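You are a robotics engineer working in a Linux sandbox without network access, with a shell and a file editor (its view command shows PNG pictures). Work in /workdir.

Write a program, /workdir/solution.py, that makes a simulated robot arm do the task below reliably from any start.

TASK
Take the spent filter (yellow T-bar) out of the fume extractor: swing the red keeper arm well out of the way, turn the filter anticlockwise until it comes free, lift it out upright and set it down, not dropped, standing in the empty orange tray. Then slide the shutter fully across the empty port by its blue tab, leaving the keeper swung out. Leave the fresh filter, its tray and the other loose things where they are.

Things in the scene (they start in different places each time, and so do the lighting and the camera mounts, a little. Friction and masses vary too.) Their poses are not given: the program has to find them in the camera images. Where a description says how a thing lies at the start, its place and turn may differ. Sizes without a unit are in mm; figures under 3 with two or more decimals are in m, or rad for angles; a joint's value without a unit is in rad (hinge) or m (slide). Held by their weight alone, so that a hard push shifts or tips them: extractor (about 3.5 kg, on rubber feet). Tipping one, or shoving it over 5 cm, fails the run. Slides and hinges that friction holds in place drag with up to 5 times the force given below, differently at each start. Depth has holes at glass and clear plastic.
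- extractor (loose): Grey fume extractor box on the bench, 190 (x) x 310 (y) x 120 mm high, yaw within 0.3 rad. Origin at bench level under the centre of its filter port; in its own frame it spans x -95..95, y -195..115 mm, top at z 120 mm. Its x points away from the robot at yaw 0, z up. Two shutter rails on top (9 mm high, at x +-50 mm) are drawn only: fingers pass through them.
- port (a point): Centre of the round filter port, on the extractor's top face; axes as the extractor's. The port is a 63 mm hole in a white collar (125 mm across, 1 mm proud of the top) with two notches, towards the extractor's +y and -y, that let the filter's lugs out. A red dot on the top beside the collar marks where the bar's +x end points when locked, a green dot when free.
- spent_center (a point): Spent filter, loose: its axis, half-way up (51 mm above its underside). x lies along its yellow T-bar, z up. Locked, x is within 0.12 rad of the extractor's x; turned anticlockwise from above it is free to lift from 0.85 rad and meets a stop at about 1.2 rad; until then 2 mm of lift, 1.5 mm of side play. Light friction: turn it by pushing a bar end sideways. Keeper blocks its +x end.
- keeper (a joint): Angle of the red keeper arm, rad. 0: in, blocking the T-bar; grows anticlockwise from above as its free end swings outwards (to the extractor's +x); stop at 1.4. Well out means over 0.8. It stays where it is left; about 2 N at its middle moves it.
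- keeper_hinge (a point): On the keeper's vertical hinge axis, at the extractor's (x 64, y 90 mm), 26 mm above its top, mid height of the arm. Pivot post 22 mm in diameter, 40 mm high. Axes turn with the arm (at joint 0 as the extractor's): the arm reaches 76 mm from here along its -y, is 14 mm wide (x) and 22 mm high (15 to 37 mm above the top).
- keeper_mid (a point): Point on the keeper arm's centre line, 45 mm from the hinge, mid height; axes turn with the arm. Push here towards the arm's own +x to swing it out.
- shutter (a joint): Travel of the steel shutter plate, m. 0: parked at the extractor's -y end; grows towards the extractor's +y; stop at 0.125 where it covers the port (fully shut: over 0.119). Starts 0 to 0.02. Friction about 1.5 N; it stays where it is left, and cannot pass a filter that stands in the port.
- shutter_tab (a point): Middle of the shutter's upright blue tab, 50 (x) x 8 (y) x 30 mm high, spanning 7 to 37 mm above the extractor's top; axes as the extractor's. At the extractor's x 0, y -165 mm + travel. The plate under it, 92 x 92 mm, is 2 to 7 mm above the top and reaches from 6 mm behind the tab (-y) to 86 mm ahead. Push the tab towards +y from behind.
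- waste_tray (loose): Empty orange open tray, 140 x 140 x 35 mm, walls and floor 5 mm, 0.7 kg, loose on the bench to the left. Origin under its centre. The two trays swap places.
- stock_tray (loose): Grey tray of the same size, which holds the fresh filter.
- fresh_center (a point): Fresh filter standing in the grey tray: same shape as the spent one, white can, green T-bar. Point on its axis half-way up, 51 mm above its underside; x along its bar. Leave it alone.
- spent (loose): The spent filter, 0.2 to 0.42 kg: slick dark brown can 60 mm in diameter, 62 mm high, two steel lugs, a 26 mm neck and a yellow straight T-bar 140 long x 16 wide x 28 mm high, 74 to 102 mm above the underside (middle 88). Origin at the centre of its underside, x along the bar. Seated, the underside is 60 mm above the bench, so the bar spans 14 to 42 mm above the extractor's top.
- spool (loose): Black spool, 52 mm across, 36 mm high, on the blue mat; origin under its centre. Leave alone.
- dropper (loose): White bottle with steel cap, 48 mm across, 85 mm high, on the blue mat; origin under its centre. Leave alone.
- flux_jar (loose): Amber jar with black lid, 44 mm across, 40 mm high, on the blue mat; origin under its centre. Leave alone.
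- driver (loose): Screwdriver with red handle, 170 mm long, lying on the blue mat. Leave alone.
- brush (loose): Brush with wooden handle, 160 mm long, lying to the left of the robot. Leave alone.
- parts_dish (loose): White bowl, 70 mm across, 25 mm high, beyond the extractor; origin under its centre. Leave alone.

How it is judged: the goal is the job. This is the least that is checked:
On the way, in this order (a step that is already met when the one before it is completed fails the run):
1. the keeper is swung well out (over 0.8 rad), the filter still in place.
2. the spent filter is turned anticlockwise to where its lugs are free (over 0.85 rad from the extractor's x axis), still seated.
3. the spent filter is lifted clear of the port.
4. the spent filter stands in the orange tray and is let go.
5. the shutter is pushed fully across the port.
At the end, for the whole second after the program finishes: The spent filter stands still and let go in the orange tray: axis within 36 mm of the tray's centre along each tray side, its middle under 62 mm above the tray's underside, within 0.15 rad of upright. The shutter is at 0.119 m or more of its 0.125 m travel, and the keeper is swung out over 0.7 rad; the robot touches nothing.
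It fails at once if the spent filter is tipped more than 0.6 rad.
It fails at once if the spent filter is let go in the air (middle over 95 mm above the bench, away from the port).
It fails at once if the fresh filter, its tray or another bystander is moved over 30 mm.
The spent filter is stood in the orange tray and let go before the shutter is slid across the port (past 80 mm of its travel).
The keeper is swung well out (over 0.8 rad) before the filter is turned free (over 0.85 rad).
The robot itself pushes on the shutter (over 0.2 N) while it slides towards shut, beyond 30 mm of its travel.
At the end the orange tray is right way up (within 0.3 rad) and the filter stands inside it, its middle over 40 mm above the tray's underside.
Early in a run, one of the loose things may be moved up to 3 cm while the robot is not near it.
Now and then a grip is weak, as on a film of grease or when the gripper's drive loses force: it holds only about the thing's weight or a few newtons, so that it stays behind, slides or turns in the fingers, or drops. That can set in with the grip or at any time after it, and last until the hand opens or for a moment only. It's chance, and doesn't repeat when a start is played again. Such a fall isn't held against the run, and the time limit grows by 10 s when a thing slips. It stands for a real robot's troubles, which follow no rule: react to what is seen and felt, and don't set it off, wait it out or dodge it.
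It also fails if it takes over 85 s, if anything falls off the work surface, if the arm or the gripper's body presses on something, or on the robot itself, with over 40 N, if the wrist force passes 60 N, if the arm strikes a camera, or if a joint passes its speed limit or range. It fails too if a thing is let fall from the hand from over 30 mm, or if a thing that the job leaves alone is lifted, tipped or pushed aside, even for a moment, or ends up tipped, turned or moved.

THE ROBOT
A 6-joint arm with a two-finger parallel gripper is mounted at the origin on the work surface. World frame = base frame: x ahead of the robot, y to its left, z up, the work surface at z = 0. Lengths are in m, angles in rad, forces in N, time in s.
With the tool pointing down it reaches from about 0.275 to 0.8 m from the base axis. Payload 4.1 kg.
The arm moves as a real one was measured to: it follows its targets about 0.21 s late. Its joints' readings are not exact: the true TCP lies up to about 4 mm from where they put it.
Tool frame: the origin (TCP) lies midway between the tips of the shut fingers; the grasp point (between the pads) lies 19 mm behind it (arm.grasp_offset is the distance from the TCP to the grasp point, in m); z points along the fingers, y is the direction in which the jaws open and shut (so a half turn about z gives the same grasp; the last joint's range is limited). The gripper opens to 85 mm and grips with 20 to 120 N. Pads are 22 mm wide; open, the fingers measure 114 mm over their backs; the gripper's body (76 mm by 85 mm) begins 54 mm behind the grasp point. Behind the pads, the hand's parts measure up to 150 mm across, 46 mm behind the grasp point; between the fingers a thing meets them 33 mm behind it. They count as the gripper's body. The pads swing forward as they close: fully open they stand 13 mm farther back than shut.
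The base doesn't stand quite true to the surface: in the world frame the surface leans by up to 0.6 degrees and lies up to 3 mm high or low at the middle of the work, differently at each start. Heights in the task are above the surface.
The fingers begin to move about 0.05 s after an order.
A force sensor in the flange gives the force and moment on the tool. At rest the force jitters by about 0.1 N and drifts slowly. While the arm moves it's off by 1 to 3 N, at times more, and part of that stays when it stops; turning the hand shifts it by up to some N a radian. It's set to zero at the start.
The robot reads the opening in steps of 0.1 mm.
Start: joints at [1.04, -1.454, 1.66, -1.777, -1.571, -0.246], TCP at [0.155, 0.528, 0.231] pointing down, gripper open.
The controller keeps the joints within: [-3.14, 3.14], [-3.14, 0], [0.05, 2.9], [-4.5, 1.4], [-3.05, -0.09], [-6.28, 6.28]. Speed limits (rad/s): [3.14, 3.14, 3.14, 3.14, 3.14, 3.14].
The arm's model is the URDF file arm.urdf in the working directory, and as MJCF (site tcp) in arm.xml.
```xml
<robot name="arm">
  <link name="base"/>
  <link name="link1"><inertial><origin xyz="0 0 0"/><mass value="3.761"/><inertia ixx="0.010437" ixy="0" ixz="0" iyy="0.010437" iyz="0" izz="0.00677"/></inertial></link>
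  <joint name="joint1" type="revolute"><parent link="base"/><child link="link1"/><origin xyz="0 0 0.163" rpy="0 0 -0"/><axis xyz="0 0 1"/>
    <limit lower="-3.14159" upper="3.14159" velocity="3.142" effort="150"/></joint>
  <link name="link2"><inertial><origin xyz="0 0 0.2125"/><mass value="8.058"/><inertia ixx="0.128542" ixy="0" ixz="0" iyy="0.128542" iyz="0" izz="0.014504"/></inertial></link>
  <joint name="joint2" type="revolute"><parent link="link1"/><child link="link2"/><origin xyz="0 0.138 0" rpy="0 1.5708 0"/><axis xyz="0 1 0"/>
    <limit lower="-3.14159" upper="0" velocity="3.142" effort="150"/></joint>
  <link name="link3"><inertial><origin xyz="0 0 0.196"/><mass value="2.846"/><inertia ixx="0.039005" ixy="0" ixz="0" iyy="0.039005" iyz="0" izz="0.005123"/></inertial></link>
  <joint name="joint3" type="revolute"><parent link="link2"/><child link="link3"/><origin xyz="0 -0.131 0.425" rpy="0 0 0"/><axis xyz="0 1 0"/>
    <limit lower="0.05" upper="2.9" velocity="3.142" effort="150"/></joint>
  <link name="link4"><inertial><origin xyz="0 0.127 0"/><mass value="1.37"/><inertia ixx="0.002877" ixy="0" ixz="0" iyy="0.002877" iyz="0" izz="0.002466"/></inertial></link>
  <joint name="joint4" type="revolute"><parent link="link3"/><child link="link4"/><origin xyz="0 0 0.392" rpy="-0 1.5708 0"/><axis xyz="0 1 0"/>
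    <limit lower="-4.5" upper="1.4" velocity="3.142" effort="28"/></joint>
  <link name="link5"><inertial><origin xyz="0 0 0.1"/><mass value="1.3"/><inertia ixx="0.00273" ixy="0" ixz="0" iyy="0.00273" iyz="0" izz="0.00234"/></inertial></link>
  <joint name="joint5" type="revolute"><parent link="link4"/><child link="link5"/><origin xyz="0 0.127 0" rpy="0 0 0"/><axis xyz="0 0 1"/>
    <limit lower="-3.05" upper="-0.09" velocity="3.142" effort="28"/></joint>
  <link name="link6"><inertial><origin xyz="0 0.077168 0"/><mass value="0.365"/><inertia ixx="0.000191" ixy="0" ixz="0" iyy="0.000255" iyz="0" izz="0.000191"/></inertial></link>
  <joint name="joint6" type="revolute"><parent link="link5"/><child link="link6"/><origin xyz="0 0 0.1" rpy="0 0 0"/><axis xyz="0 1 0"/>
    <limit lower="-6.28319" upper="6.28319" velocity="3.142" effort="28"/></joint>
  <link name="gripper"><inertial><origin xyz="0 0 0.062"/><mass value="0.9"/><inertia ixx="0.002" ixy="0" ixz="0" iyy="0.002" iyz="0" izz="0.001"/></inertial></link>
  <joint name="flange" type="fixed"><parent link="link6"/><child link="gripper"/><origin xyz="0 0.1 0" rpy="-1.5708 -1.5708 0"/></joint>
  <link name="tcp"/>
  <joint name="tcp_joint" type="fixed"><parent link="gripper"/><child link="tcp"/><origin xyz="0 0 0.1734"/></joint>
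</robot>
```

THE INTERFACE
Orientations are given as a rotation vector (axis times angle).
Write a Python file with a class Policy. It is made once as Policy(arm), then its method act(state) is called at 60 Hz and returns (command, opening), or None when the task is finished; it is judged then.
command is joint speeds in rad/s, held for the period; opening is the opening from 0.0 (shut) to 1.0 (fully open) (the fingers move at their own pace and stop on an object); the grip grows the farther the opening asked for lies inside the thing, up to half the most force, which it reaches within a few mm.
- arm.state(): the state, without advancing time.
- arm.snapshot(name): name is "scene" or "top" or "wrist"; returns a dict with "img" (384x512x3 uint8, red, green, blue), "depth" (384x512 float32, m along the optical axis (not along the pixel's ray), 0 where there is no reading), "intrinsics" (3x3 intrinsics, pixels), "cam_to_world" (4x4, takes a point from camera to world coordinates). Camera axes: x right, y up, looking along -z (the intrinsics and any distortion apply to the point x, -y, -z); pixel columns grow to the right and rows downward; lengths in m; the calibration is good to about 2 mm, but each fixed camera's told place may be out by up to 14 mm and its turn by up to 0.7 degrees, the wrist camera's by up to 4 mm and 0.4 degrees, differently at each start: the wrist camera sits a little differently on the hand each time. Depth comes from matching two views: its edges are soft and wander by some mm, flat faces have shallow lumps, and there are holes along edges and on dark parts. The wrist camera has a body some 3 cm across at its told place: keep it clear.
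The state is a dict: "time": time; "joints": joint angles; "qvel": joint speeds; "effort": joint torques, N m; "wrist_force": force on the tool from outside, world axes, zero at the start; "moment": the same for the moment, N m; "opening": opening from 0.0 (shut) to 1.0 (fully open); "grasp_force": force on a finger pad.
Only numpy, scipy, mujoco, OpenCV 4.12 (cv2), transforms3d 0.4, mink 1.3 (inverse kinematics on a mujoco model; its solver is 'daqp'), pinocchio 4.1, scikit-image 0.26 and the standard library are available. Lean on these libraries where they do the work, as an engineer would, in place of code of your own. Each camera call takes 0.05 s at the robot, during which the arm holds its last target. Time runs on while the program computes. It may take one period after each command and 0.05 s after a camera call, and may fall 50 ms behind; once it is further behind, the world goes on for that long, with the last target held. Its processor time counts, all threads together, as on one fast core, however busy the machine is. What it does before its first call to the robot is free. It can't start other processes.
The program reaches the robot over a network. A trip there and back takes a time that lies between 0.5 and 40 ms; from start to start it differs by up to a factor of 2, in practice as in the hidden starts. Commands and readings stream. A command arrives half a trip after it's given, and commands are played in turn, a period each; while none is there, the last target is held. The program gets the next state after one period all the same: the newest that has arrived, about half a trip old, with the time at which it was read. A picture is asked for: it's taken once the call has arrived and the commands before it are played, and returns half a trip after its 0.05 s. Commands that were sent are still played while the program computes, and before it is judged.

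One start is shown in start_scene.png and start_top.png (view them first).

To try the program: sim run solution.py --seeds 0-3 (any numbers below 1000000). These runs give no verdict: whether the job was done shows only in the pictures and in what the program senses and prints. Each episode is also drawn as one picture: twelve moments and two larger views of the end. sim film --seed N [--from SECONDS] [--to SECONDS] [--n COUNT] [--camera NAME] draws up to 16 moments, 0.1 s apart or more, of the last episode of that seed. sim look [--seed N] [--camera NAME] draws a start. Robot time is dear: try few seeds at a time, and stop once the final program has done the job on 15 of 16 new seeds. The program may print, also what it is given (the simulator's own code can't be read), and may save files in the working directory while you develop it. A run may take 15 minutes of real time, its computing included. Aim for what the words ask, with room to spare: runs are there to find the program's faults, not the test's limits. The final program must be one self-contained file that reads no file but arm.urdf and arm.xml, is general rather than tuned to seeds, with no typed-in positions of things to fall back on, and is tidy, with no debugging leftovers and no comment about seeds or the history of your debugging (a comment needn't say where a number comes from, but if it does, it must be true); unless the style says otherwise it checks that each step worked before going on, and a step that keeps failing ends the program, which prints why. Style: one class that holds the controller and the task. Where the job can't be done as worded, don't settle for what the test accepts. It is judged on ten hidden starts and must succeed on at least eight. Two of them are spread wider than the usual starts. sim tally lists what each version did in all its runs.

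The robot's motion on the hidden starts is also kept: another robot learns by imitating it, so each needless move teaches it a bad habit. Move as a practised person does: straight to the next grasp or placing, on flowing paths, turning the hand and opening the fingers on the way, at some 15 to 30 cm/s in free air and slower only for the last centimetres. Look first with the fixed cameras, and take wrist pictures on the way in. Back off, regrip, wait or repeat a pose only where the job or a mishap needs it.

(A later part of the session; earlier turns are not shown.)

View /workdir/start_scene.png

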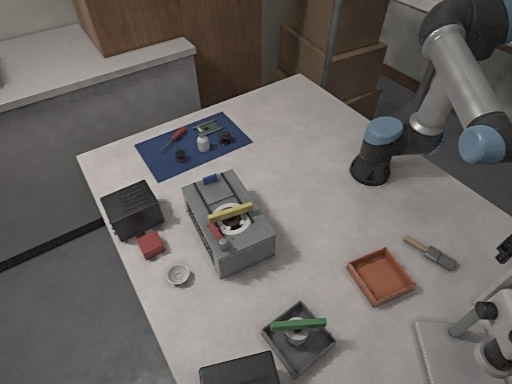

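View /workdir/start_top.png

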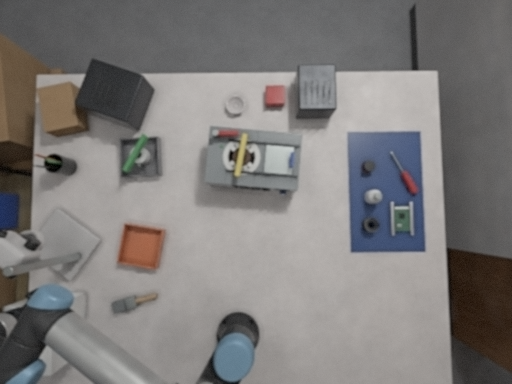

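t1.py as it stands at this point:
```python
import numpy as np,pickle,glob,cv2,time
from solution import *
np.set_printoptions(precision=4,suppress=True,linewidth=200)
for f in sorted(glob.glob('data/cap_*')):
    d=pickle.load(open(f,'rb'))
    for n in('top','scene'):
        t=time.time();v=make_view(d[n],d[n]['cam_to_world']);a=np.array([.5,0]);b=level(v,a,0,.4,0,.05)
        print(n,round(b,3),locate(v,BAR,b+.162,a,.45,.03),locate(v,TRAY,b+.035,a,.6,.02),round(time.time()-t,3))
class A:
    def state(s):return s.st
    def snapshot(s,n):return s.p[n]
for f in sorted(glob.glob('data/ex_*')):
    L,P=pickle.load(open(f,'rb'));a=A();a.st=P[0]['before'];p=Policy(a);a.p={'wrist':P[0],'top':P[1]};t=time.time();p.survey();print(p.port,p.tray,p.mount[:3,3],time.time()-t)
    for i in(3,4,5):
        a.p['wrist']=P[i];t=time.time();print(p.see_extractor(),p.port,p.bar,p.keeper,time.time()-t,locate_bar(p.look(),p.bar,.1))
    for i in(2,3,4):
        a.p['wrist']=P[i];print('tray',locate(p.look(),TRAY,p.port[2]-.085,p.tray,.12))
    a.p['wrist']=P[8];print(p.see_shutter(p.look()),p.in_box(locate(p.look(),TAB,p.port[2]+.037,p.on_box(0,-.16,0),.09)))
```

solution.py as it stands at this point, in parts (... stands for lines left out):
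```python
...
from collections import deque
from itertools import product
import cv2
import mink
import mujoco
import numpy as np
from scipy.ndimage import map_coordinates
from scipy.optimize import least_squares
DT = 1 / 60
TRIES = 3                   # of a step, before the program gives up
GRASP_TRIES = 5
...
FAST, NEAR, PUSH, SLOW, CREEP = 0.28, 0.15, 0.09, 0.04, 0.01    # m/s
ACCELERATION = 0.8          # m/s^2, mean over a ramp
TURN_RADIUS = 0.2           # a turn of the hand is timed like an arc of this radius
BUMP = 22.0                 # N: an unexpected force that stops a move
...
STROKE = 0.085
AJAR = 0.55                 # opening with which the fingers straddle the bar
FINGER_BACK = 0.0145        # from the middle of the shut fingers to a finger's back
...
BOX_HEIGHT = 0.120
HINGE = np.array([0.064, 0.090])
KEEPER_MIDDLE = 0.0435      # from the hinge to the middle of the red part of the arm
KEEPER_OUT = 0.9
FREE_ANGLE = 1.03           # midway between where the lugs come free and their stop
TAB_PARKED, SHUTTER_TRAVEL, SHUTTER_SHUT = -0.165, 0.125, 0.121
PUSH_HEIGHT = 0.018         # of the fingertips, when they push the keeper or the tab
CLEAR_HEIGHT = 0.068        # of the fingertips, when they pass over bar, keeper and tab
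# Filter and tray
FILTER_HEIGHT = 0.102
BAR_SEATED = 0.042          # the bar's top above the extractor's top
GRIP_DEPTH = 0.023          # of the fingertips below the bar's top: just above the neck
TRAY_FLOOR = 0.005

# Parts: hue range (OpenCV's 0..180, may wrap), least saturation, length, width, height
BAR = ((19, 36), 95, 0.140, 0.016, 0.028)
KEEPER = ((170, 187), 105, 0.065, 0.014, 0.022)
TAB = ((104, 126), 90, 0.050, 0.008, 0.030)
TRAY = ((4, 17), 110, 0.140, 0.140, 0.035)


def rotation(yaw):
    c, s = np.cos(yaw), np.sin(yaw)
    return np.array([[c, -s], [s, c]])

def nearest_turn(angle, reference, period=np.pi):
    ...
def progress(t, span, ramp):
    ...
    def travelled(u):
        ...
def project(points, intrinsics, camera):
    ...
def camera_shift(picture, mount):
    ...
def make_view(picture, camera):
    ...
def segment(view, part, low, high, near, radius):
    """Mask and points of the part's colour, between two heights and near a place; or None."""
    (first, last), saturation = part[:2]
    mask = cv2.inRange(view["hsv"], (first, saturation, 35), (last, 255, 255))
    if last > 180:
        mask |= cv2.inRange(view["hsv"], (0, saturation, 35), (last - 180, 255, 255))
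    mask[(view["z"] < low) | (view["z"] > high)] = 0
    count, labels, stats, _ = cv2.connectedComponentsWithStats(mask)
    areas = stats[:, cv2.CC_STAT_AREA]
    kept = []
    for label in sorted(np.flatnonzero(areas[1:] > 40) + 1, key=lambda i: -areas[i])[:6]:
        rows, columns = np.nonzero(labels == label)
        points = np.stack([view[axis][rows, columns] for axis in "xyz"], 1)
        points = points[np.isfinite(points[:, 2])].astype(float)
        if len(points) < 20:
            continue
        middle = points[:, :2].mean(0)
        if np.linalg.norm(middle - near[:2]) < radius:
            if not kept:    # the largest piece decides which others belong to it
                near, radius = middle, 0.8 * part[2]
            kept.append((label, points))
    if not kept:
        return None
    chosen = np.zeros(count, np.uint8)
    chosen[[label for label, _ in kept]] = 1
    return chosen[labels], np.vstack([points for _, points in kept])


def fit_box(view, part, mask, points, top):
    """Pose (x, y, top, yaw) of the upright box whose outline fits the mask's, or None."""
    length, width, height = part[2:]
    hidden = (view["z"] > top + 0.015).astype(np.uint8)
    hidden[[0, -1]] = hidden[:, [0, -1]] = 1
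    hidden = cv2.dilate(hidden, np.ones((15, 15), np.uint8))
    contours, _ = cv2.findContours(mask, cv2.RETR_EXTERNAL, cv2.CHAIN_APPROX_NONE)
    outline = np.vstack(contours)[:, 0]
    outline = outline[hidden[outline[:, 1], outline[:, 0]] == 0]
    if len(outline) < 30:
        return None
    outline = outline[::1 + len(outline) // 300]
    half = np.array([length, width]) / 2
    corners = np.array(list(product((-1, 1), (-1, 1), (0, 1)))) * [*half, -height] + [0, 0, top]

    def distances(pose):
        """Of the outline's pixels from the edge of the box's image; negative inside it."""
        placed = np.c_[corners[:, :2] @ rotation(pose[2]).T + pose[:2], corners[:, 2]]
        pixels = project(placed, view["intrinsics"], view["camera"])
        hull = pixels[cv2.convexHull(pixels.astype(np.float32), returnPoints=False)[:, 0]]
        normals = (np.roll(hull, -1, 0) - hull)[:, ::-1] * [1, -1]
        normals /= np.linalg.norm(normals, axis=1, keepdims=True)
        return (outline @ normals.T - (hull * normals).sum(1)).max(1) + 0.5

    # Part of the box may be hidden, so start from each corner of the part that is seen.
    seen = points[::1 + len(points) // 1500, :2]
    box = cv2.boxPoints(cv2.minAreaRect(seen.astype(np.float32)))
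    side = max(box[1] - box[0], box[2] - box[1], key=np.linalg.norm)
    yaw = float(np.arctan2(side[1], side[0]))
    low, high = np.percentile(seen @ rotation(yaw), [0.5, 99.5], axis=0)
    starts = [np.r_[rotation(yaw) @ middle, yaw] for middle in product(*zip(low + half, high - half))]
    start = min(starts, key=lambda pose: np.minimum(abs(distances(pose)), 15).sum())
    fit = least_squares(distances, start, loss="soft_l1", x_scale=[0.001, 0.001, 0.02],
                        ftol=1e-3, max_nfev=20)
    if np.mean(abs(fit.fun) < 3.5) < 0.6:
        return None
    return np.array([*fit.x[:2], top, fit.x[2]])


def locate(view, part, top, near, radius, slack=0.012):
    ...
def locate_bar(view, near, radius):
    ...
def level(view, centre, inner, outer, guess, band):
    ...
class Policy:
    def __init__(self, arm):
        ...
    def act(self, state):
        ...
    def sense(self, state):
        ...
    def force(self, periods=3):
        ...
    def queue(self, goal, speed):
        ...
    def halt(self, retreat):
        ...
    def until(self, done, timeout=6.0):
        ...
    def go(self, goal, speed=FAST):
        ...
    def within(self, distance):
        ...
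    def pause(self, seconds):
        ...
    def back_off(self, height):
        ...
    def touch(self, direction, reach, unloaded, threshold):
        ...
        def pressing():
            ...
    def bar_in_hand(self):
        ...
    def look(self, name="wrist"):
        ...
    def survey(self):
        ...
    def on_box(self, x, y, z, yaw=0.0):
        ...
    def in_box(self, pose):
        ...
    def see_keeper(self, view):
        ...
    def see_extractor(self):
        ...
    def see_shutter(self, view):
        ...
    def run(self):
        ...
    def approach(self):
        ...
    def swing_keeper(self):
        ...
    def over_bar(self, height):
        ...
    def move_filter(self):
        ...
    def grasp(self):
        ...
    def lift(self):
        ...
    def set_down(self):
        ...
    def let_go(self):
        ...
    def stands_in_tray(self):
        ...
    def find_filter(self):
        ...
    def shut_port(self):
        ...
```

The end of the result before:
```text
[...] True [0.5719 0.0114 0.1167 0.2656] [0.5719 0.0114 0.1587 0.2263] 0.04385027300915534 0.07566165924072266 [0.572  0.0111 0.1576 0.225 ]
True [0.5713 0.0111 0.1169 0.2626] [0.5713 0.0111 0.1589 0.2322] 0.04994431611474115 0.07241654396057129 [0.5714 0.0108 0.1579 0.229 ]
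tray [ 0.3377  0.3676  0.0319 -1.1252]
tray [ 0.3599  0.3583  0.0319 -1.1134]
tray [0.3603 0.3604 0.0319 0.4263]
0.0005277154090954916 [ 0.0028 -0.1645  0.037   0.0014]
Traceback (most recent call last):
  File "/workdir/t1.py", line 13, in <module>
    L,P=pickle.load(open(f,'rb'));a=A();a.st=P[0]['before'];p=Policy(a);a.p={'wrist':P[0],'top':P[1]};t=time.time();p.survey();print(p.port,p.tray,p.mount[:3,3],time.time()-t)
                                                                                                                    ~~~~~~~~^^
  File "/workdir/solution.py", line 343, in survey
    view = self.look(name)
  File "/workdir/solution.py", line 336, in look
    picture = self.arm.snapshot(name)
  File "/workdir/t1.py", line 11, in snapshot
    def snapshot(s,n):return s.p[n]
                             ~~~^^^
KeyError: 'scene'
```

```bash
cd /workdir; cat > t2.py <<'E'
import numpy as np,pickle,glob,cv2,time
from solution import *
np.set_printoptions(precision=4,suppress=True,linewidth=200)
rows=[]
for f in sorted(glob.glob('data/cap_*')):
    d=pickle.load(open(f,'rb'));r=[]
    for n in('top','scene'):
        v=make_view(d[n],d[n]['cam_to_world']);a=np.array([.5,0]);b=level(v,a,0,.4,0,.05)
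        for part,lo,hi in((BAR,.1,.22),(TRAY,-.03,.08)):
            s=segment(v,((part[0][0]-2,part[0][1]+2),50)+part[2:],b+lo,b+hi,np.array([.5,.1]),.38)
            h=v['hsv'][s[0]>0];print(n,np.percentile(h,[5,50,95],axis=0).T.ravel(),len(h))
            c=np.argwhere(s[0]).mean(0).astype(int);sl=np.s_[c[0]-40:c[0]+40,c[1]-40:c[1]+40]
            s2=segment(v,part,b+lo,b+hi,np.array([.5,.1]),.38)
            im=cv2.resize(d[n]['img'][sl][...,::-1],(240,240),interpolation=0).copy()
            if s2: cv2.drawContours(im,cv2.findContours(cv2.resize(s2[0][sl],(240,240),interpolation=0),cv2.RETR_LIST,1)[0],-1,(255,0,0))
            r.append(im)
    rows.append(np.hstack(r))
cv2.imwrite('pics/m.png',np.hstack([np.vstack(rows[:4]),np.vstack(rows[4:])]))
for f in sorted(glob.glob('data/ex_*')):
    L,P=pickle.load(open(f,'rb'))
    for i in(1,6,7):
        v=make_view(P[i],P[i]['cam_to_world']);print(locate(v,TRAY,.035,a,.6,.02))
E
OMP_NUM_THREADS=1 python t2.py
```

View /workdir/pics/m.png

```text
top [ 19.    23.    25.    58.    95.   140.    44.95 121.   154.  ] 400
top [  8.  10.  10.  62. 114. 139.  94. 152. 170.] 1649
scene [ 18.6  21.   22.   56.   89.  107.4  70.  148.  166. ] 433
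scene [  8.    9.    9.   65.  124.  151.  108.2 146.  162. ] 2425
top [ 19.   28.   30.   54.4  87.  117.6  46.4 143.  197. ] 469
top [  8.  10.  10.  62. 131. 160. 116. 163. 197.] 1759
scene [ 19.  25.  26.  55.  85. 102.  55. 145. 192.] 502
scene [  7.    8.    8.   66.  109.  162.   75.  133.5 179. ] 2616
top [ 18.    22.    24.    54.    91.   119.05  60.   145.   182.  ] 414
top [  9.  10.  11.  62. 133. 169.  97. 167. 188.] 1741
scene [ 18.  20.  21.  57.  94. 112.  71. 149. 171.] 457
scene [  9.   9.  10.  63. 131. 150. 118. 148. 163.] 2875
top [ 19.    25.    27.    55.05  87.   118.95  59.1  160.   201.  ] 442
top [  9.   11.   12.   61.  133.  166.9 119.1 189.  211. ] 1823
scene [ 19.  25.  25.  53.  79.  94.  59. 149. 176.] 405
scene [  8.   9.  10.  62. 113. 119.  91. 155. 171.] 3196
top [ 19.   23.   24.   57.7  92.  131.   48.7 126.  167. ] 435
top [  7.   9.   9.  64. 133. 174.  97. 157. 176.] 1690
scene [ 18.  21.  21.  55.  88. 109.  76. 149. 178.] 424
scene [  7.   8.   8.  65. 127. 165.  81. 154. 169.] 3207
top [ 18.  23.  24.  58.  93. 118.  67. 146. 182.] 385
top [  8.    8.    9.   60.7 139.  153.  112.  145.  165. ] 1655
scene [ 17.  20.  21.  55.  77. 107.  74. 109. 166.] 361
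scene [  5.   7.   7.  63. 107. 117.  78. 120. 147.] 2463
top [ 18.   24.   25.   57.   89.  132.9  61.  147.  184. ] 403
top [  9.  10.  11.  62. 140. 169.  98. 152. 173.] 1790
scene [ 18.   22.   23.   56.   84.  103.7  69.3 126.  166. ] 507
scene [  9.   9.  10.  65. 126. 143.  94. 132. 146.] 3241
top [ 19.  24.  25.  56.  81.  92.  76. 140. 162.] 362
top [  9.   10.   11.   59.  126.  133.   98.  122.5 140. ] 1634
scene [ 18.   21.   22.   54.   79.  105.   63.  117.  164.8] 385
scene [  7.   9.   9.  61. 105. 118.  76. 111. 135.] 2397
[ 0.3312  0.3895  0.035  -1.2099]
[ 0.3546  0.3774  0.035  -1.1928]
None
None
None
[0.545  0.2466 0.035  0.335 ]
```

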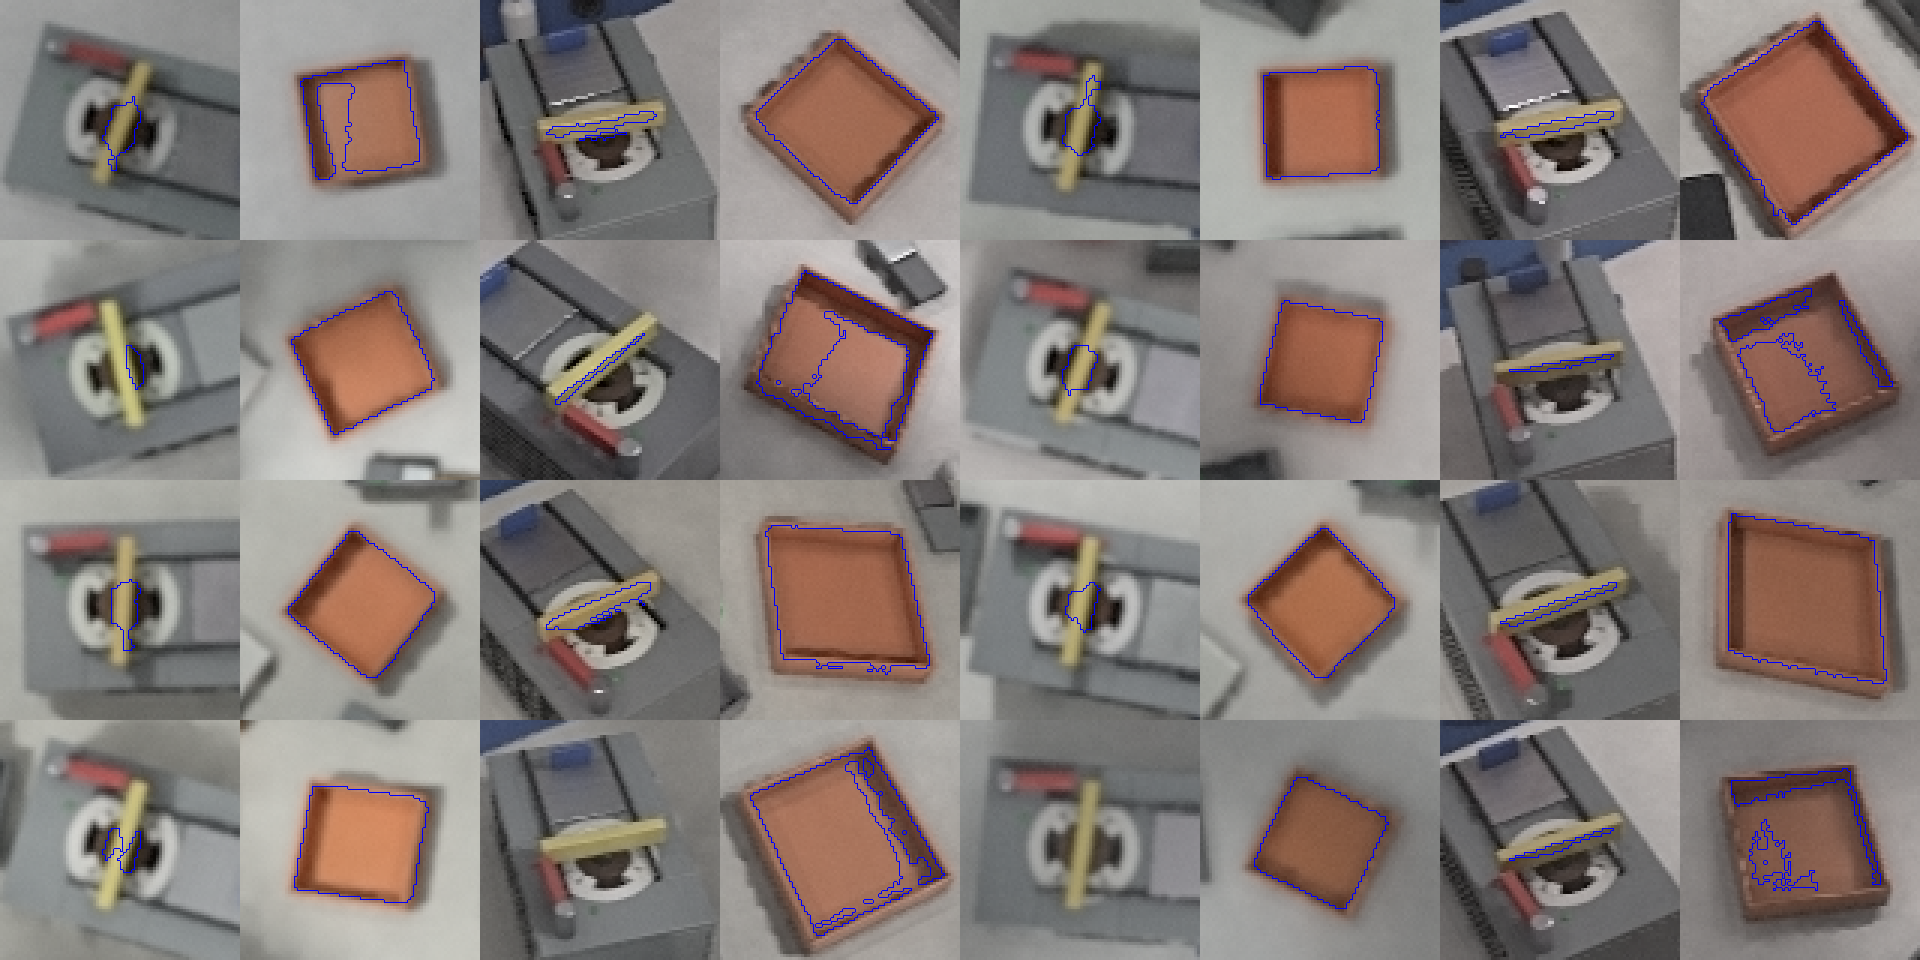

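```bash
cd /workdir; sed -i 's/^BAR = ((19, 36), 95/BAR = ((18, 38), 58/; s/^KEEPER = ((170, 187), 105/KEEPER = ((168, 187), 80/; s/^TAB = ((104, 126), 90/TAB = ((102, 128), 75/; s/^TRAY = ((4, 17), 110/TRAY = ((2, 17), 70/' solution.py
cat > t1.py <<'E'
import numpy as np,pickle,glob,cv2,time
import solution
from solution import *
np.set_printoptions(precision=4,suppress=True,linewidth=200)
for f in sorted(glob.glob('data/cap_*')):
    d=pickle.load(open(f,'rb'))
    for n in('top','scene'):
        t=time.time();v=make_view(d[n],d[n]['cam_to_world']);a=np.array([.5,0]);b=level(v,a,0,.4,0,.05)
        print(n,round(b,3),locate(v,BAR,b+.162,a,.45,.03),locate(v,TRAY,b+.035,a,.6,.02),round(time.time()-t,3))
class A:
    def state(s):return s.st
    def snapshot(s,n):
        global im
        im=s.p[n]['img'][...,::-1].copy();ims.append(im);return s.p[n]
fb=solution.fit_box
def fit(view,part,mask,points,top):
    r=fb(view,part,mask,points,top)
    cv2.drawContours(im,cv2.findContours(mask,cv2.RETR_LIST,1)[0],-1,(255,255,0))
    print('   hsv',np.percentile(view['hsv'][mask>0],[5,50,95],axis=0).T.ravel())
    if r is not None:
        c=np.array(list(product((-.5,.5),(-.5,.5),(0,-1))))*part[2:];c=np.c_[c[:,:2]@rotation(r[3]).T,c[:,2]]+r[:3]
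        cv2.polylines(im,[cv2.convexHull(project(c,view['intrinsics'],view['camera']).round().astype('i4'))],True,(255,0,255))
    return r
solution.fit_box=fit;out=[]
for f in sorted(glob.glob('data/ex_*')):
    ims=[]
    L,P=pickle.load(open(f,'rb'));a=A();a.st=P[0]['before'];p=Policy(a);a.p={'wrist':P[0],'top':P[1]};t=time.time();p.survey();print(p.port,p.tray,p.mount[:3,3],time.time()-t)
    ims=[]
    for i in(3,4,5):
        a.p['wrist']=P[i];t=time.time();print(p.see_extractor(),p.port,p.bar,p.keeper,time.time()-t)
    for i in(2,3):
        a.p['wrist']=P[i];print('tray',locate(p.look(),TRAY,p.port[2]-.085,p.tray,.12))
    a.p['wrist']=P[8];print(p.see_shutter(p.look()))
    out+=[np.hstack(ims[:3]),np.hstack(ims[3:])]
cv2.imwrite('pics/m.png',np.vstack(out))
E
OMP_NUM_THREADS=1 python t1.py
```

View /workdir/pics/m.png

```text
top 0.004 [ 0.5762 -0.1235  0.1657 -0.36  ] [0.5525 0.2274 0.0387 0.1942] 0.071
scene -0.006 [ 0.561  -0.1043  0.156  -0.3805] [ 0.5362  0.2374  0.029  -1.3648] 0.059
top -0.006 [0.5679 0.0308 0.1563 0.2107] [ 0.3311  0.3902  0.0293 -1.1279] 0.059
scene -0.013 [0.5798 0.0111 0.1487 0.2052] [0.3436 0.3682 0.0217 0.4418] 0.059
top 0.006 [ 0.5443 -0.0571  0.168  -0.0247] [0.3995 0.3651 0.041  0.9525] 0.055
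scene -0.001 [ 0.5463 -0.0444  0.1605 -0.0749] [0.405  0.3795 0.0335 0.9376] 0.055
top 0.007 [ 0.5077 -0.0666  0.1689 -0.3006] [0.6039 0.393  0.0419 1.4274] 0.068
scene 0.017 [ 0.4864 -0.0556  0.179  -0.2781] [0.5804 0.3915 0.052  1.4224] 0.078
top 0.003 [ 0.4866 -0.0682  0.1648 -0.2422] [ 0.6232  0.3288  0.0378 -1.5317] 0.078
scene 0.005 [ 0.4907 -0.0724  0.167  -0.2315] [ 0.6229  0.3258  0.04   -1.5059] 0.076
top -0.01 [ 0.6191 -0.1313  0.1517 -0.3644] [0.5833 0.2328 0.0247 1.3899] 0.069
scene 0.008 [ 0.6111 -0.1333  0.1702 -0.3218] [0.5798 0.2307 0.0432 1.3938] 0.074
top 0.002 [ 0.5382  0.067   0.1642 -0.1339] [ 0.4117  0.3902  0.0372 -0.7641] 0.063
scene -0.003 [ 0.5228  0.0742  0.1594 -0.1618] [0.4012 0.4013 0.0324 0.8096] 0.071
top 0.002 [ 0.5695 -0.0738  0.1638 -0.1243] [0.5132 0.2439 0.0368 1.1528] 0.065
scene 0.007 [ 0.5862 -0.0659  0.169  -0.0879] [0.5277 0.2511 0.042  1.1308] 0.114
   hsv [ 20.1  28.   29.   63.   88.  119.   48.  151.  197. ]
   hsv [  9.  10.  10.  83. 132. 160. 116. 164. 197.]
[0.5677 0.0318 0.12   0.2007] [ 0.3311  0.3903  0.0292 -1.1276] [ 0.0027  0.0013 -0.0009] 0.24678587913513184
   hsv [ 23.  25.  26.  78. 129. 139.  63. 130. 156.]
   hsv [  0.   0.   3.  93. 141. 151.  76. 112. 120.]
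True [0.5732 0.0127 0.117  0.2383] [0.5732 0.0127 0.159  0.2311] 0.06501794642196479 0.08952975273132324
   hsv [ 22.  25.  25.  77. 125. 131.  67. 149. 173.]
   hsv [  0.   0.   3.  95. 140. 144.  84. 135. 149.]
True [0.5727 0.0114 0.1167 0.275 ] [0.5727 0.0114 0.1587 0.2233] 0.04555388267896954 0.07720565795898438
   hsv [ 21.    25.    25.    76.   123.   130.    72.25 154.   184.  ]
   hsv [  0.   0.   3.  94. 141. 147.  90. 154. 160.]
True [0.5726 0.0112 0.1169 0.2736] [0.5726 0.0112 0.1589 0.2231] 0.04664395133752175 0.06958818435668945
   hsv [  7.   8.   9.  91. 127. 196.  61. 136. 156.]
tray [0.3382 0.3681 0.0319 0.4395]
   hsv [  7.   8.   9.  91. 126. 201.  66. 144. 176.]
tray [ 0.3606  0.3579  0.0319 -1.1341]
   hsv [113. 113. 114.  85. 116. 129. 102. 125. 146.]
0.0013150297529108401
   hsv [ 19.   23.   24.   62.6  96.  138.8  49.6 124.  154. ]
   hsv [  8.    10.    10.    83.   115.   139.    93.25 155.   170.  ]
[ 0.5757 -0.1225  0.12   -0.3538] [0.5525 0.2273 0.039  0.1915] [-0.0005  0.0027  0.0006] 0.1850419044494629
   hsv [ 20.  22.  22.  92. 135. 148.  81. 137. 157.]
   hsv [  0.   1.   2.  90. 152. 158.  75. 108. 113.]
True [ 0.5607 -0.125   0.1162 -0.2749] [ 0.5607 -0.125   0.1582 -0.3574] 0.01820153628688026 0.1171419620513916
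   hsv [ 20.  22.  22.  89. 129. 146.  79. 150. 169.]
   hsv [  0.   1.   2.  96. 149. 154.  79. 122. 126.]
True [ 0.5605 -0.1242  0.1164 -0.2595] [ 0.5605 -0.1242  0.1584 -0.3591] 0.03521526940563258 0.09451603889465332
   hsv [ 20.  21.  22.  93. 128. 145.  81. 164. 184.]
   hsv [  0.   1.   1.  97. 148. 152.  80. 132. 135.]
True [ 0.561  -0.1237  0.1164 -0.2473] [ 0.561  -0.1237  0.1584 -0.3613] 0.024235768022069948 0.1046442985534668
   hsv [  8.  10.  10. 108. 141. 175.  65. 144. 153.]
tray [ 0.5531  0.2311  0.0314 -1.3771]
   hsv [  8.   9.  10.  84. 124. 175.  64. 145. 166.]
tray [0.5543 0.2331 0.0314 0.1968]
   hsv [113.   114.   115.    83.05 109.   128.   109.   141.   166.  ]
0.014753896758366997
```

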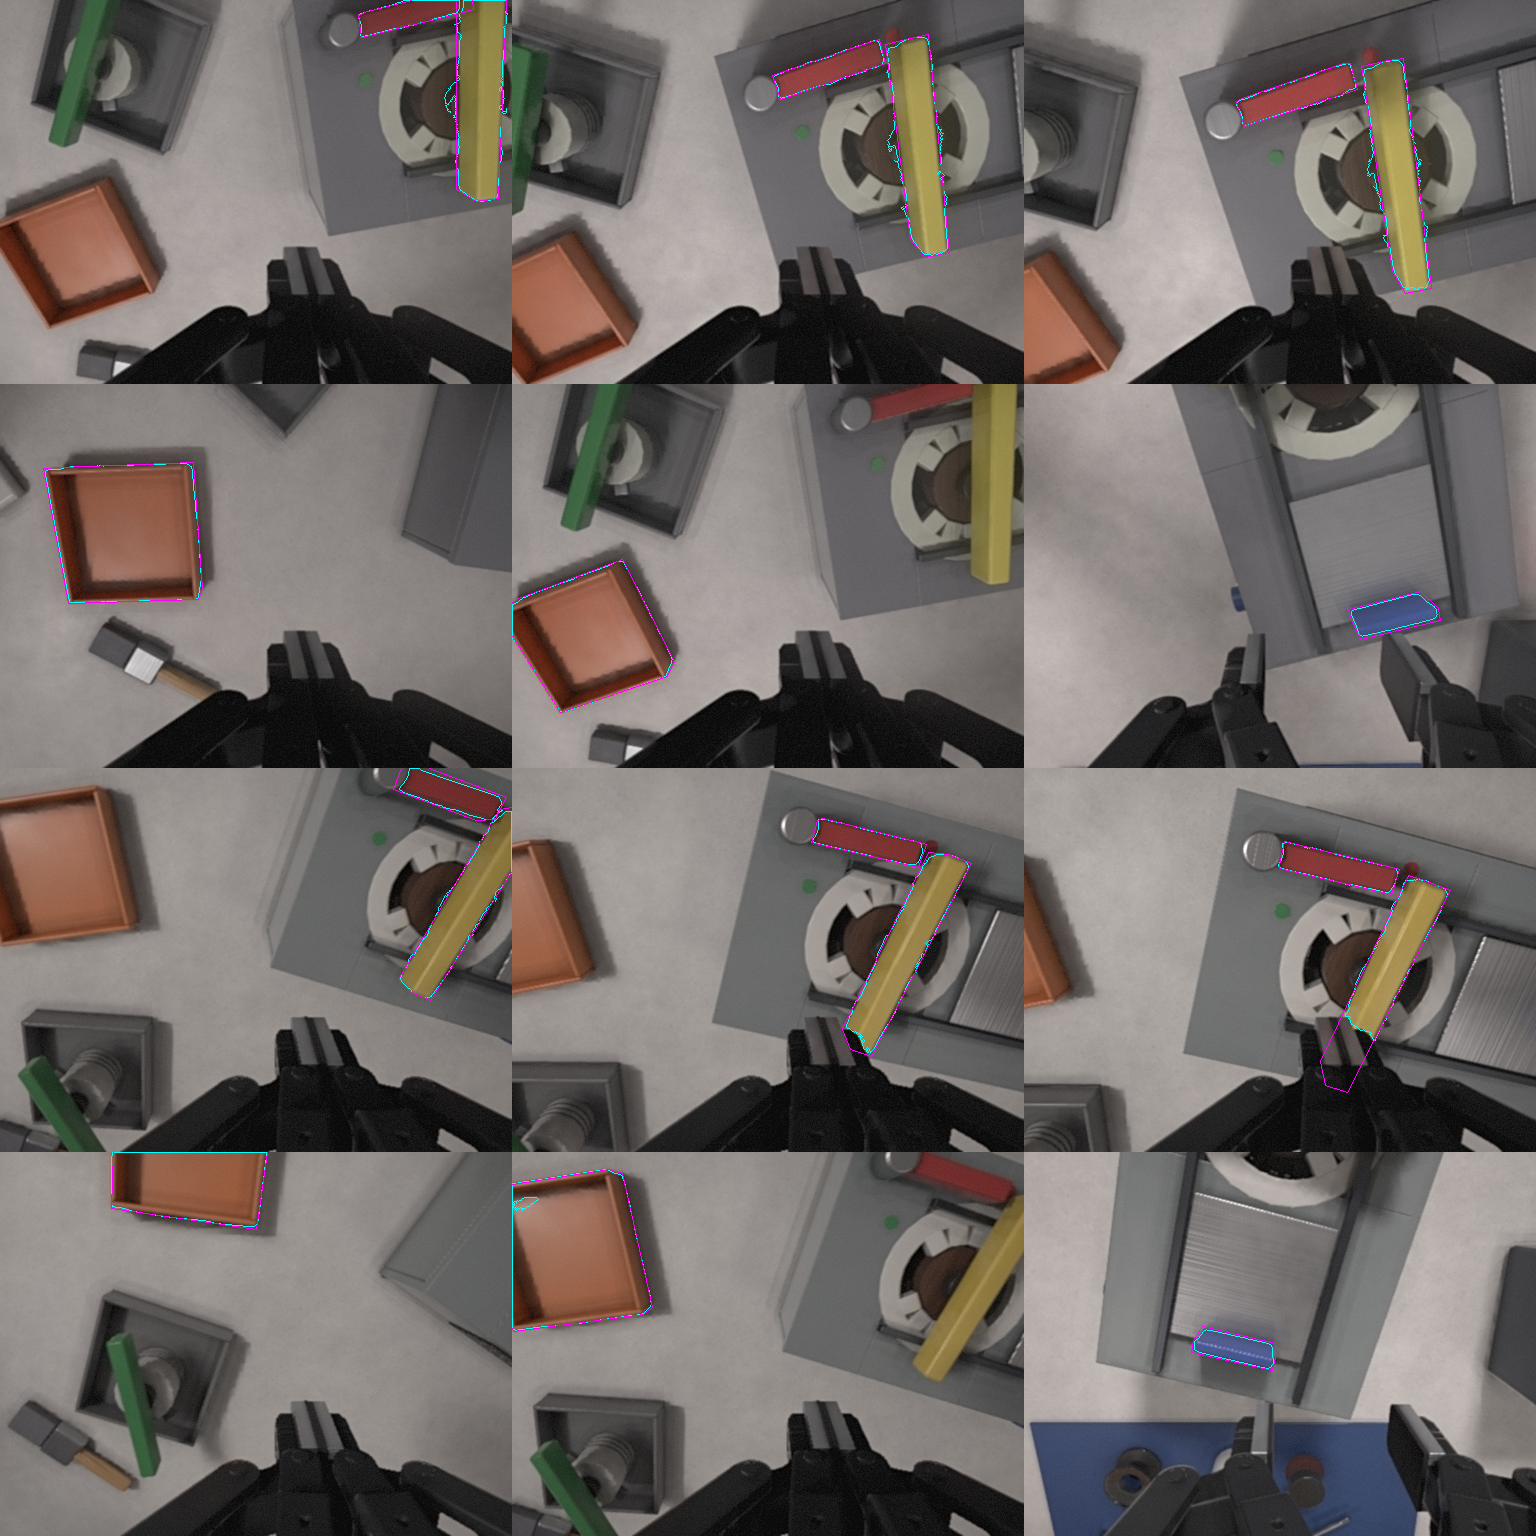

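```bash
cd /workdir; python - <<'E'
s=open('solution.py').read()
a=s.index("    count, labels, stats, _ =");b=s.index("def fit_box")
s=s[:a]+'''    _, labels, stats, _ = cv2.connectedComponentsWithStats(mask)
    mask[:] = 0
    kept = []
    for label in np.argsort(-stats[1:, cv2.CC_STAT_AREA])[:6] + 1:
        left, upper, width, height, _ = stats[label]
        window = np.s_[upper:upper + height, left:left + width]
        piece, strength = labels[window] == label, view["hsv"][window][..., 1]
        piece &= strength > 0.6 * np.median(strength[piece])    # trims colour cast on neighbours
        seen = piece & np.isfinite(view["z"][window])
        points = np.stack([view[axis][window][seen] for axis in "xyz"], 1).astype(float)
        if len(points) > 40 and np.linalg.norm(points[:, :2].mean(0) - near[:2]) < radius:
            if not kept:    # the largest piece decides which others belong to it
                near, radius = points.mean(0), 0.8 * part[2]
            mask[window] |= piece
            kept.append(points)
    return (mask, np.vstack(kept)) if kept else None


'''+s[b:]
open('solution.py','w').write(s)
E
cat > hooks.py <<'E'

import pickle, time, sys
_Base = Policy
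_fit = fit_box
_FITS = []
def fit_box(view, part, mask, points, top):
    r = _fit(view, part, mask, points, top)
    _FITS.append((part, r, view['camera'], np.packbits(mask)))
    return r
class Policy(_Base):
    def __init__(s, arm):
        s.log=[]; s.pics=[]; super().__init__(arm)
    def look(s, name='wrist'):
        p=s.arm.snapshot(name); p['name']=name; p['t']=s.state['time']; p['nfit']=len(_FITS); s.pics.append(p)
        return make_view(p, p["cam_to_world"] @ (s.mount if name == "wrist" else np.eye(4)))
    def act(s, st):
        t0=time.process_time()
        r=super().act(st)
        g=s.job; names=[]
        while g is not None and getattr(g,'gi_frame',None): names.append(g.gi_code.co_name); last=g; g=g.gi_yieldfrom
        s.log.append(dict(st,target=s.target.copy(),pose=s.pose.copy(),op=s.opening,where='/'.join(names[1:]),cpu=time.process_time()-t0))
        if r is None or len(s.log)%300==0:
            if not hasattr(s,'fn'): s.fn='data/run_%d.pkl'%time.time_ns(); print(s.fn)
            if r is None: pickle.dump(dict(log=s.log,pics=s.pics,fits=_FITS,port=s.port,tray=s.tray,bar=s.bar,mount=s.mount),open(s.fn,'wb'))
        if r is None: print('port',s.port.round(4),'tray',s.tray.round(4),'bar',s.bar.round(4),'mount',(s.mount[:3,3]*1e3).round(1))
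        return r
E
cat > show.py <<'E'
import sys,pickle,glob,numpy as np,cv2
from solution import *
np.set_printoptions(precision=1,suppress=True,linewidth=220,formatter={'float':lambda x:'%6.1f'%x})
f=sys.argv[1];d=pickle.load(open(f,'rb'));n=int(sys.argv[2]);t0,t1=(map(float,sys.argv[3:5]) if len(sys.argv)>3 else (0,99));port=d['port']
def B(p):o=p-port;return np.r_[o[:2]@rotation(port[3]),o[2]]*1e3
if n:
  for l in d['log'][::n]:
    if t0<=l['time']<=t1:
        F=l['wrist_force'];print('%5.2f'%l['time'],B(l['target']),B(l['pose']),'%5.2f'%(l['pose'][3]-port[3]),np.r_[F[:2]@rotation(port[3]),F[2]],'%5.2f op %4.1f g %4.1f'%(l['moment'][2],l['opening']*85,l['grasp_force']),l['where'])
print('cpu',[(round(l['time'],1),round(l['cpu'],3)) for l in d['log'] if l['cpu']>.017])
ims=[];P=d['pics']
for i,p in enumerate(P):
    im=p['img'][...,::-1].copy()
    for part,r,cam,m in d['fits'][p['nfit']:P[i+1]['nfit'] if i+1<len(P) else None]:
        cv2.drawContours(im,cv2.findContours(np.unpackbits(m).reshape(384,512),cv2.RETR_LIST,1)[0],-1,(255,255,0))
        if r is not None:
            print('%.2f'%p['t'],part[2:],B(r),'%.3f'%(r[3]-port[3]))
            c=np.array(list(product((-.5,.5),(-.5,.5),(0,-1))))*part[2:];c=np.c_[c[:,:2]@rotation(r[3]).T,c[:,2]]+r[:3]
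            cv2.polylines(im,[cv2.convexHull(project(c,p['intrinsics'],cam).round().astype('i4'))],True,(255,0,255))
        else: print('%.2f'%p['t'],part[2:],None)
    cv2.putText(im,'%.2f'%p['t'],(5,20),0,.6,(0,255,0));ims.append(im)
while len(ims)%4:ims.append(im*0)
cv2.imwrite('pics/s.png',np.vstack([np.hstack(ims[i:i+4]) for i in range(0,len(ims),4)]))
E
cat solution.py hooks.py > dev.py; sim run dev.py --seeds 1-2
```

```text
seed 1: ran (20.96 s)
  peaks (forces smoothed over 0.04 s; joint_speed as a share of its limit): {'wrist_N': 13.82, 'joint_speed': 0.44}
  printed:
    data/run_1799217450004140338.pkl
    Done: keeper at 1.13 rad, filter in the tray, shutter at 0.1257 m.
    port [0.5711 0.0114 0.1167 0.2616] tray [0.3615 0.3574 0.0333 0.4412] bar [0.363  0.3596 0.1043 1.2918] mount [ 2.7  1.3 -0.9]
seed 2: ran (20.55 s)
  peaks (forces smoothed over 0.04 s; joint_speed as a share of its limit): {'wrist_N': 16.73, 'joint_speed': 0.44}
  printed:
    data/run_1799217449362179576.pkl
    Done: keeper at 1.10 rad, filter in the tray, shutter at 0.1253 m.
    port [ 0.5594 -0.1232  0.1163 -0.26  ] tray [0.5541 0.235  0.0325 0.1985] bar [0.5569 0.2363 0.1047 0.7756] mount [-0.5  2.7  0.6]
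seed 1 drawn, picture: /workdir/pics/film_12_1.png
seed 2 drawn, picture: /workdir/pics/film_12_2.png
2 run
```

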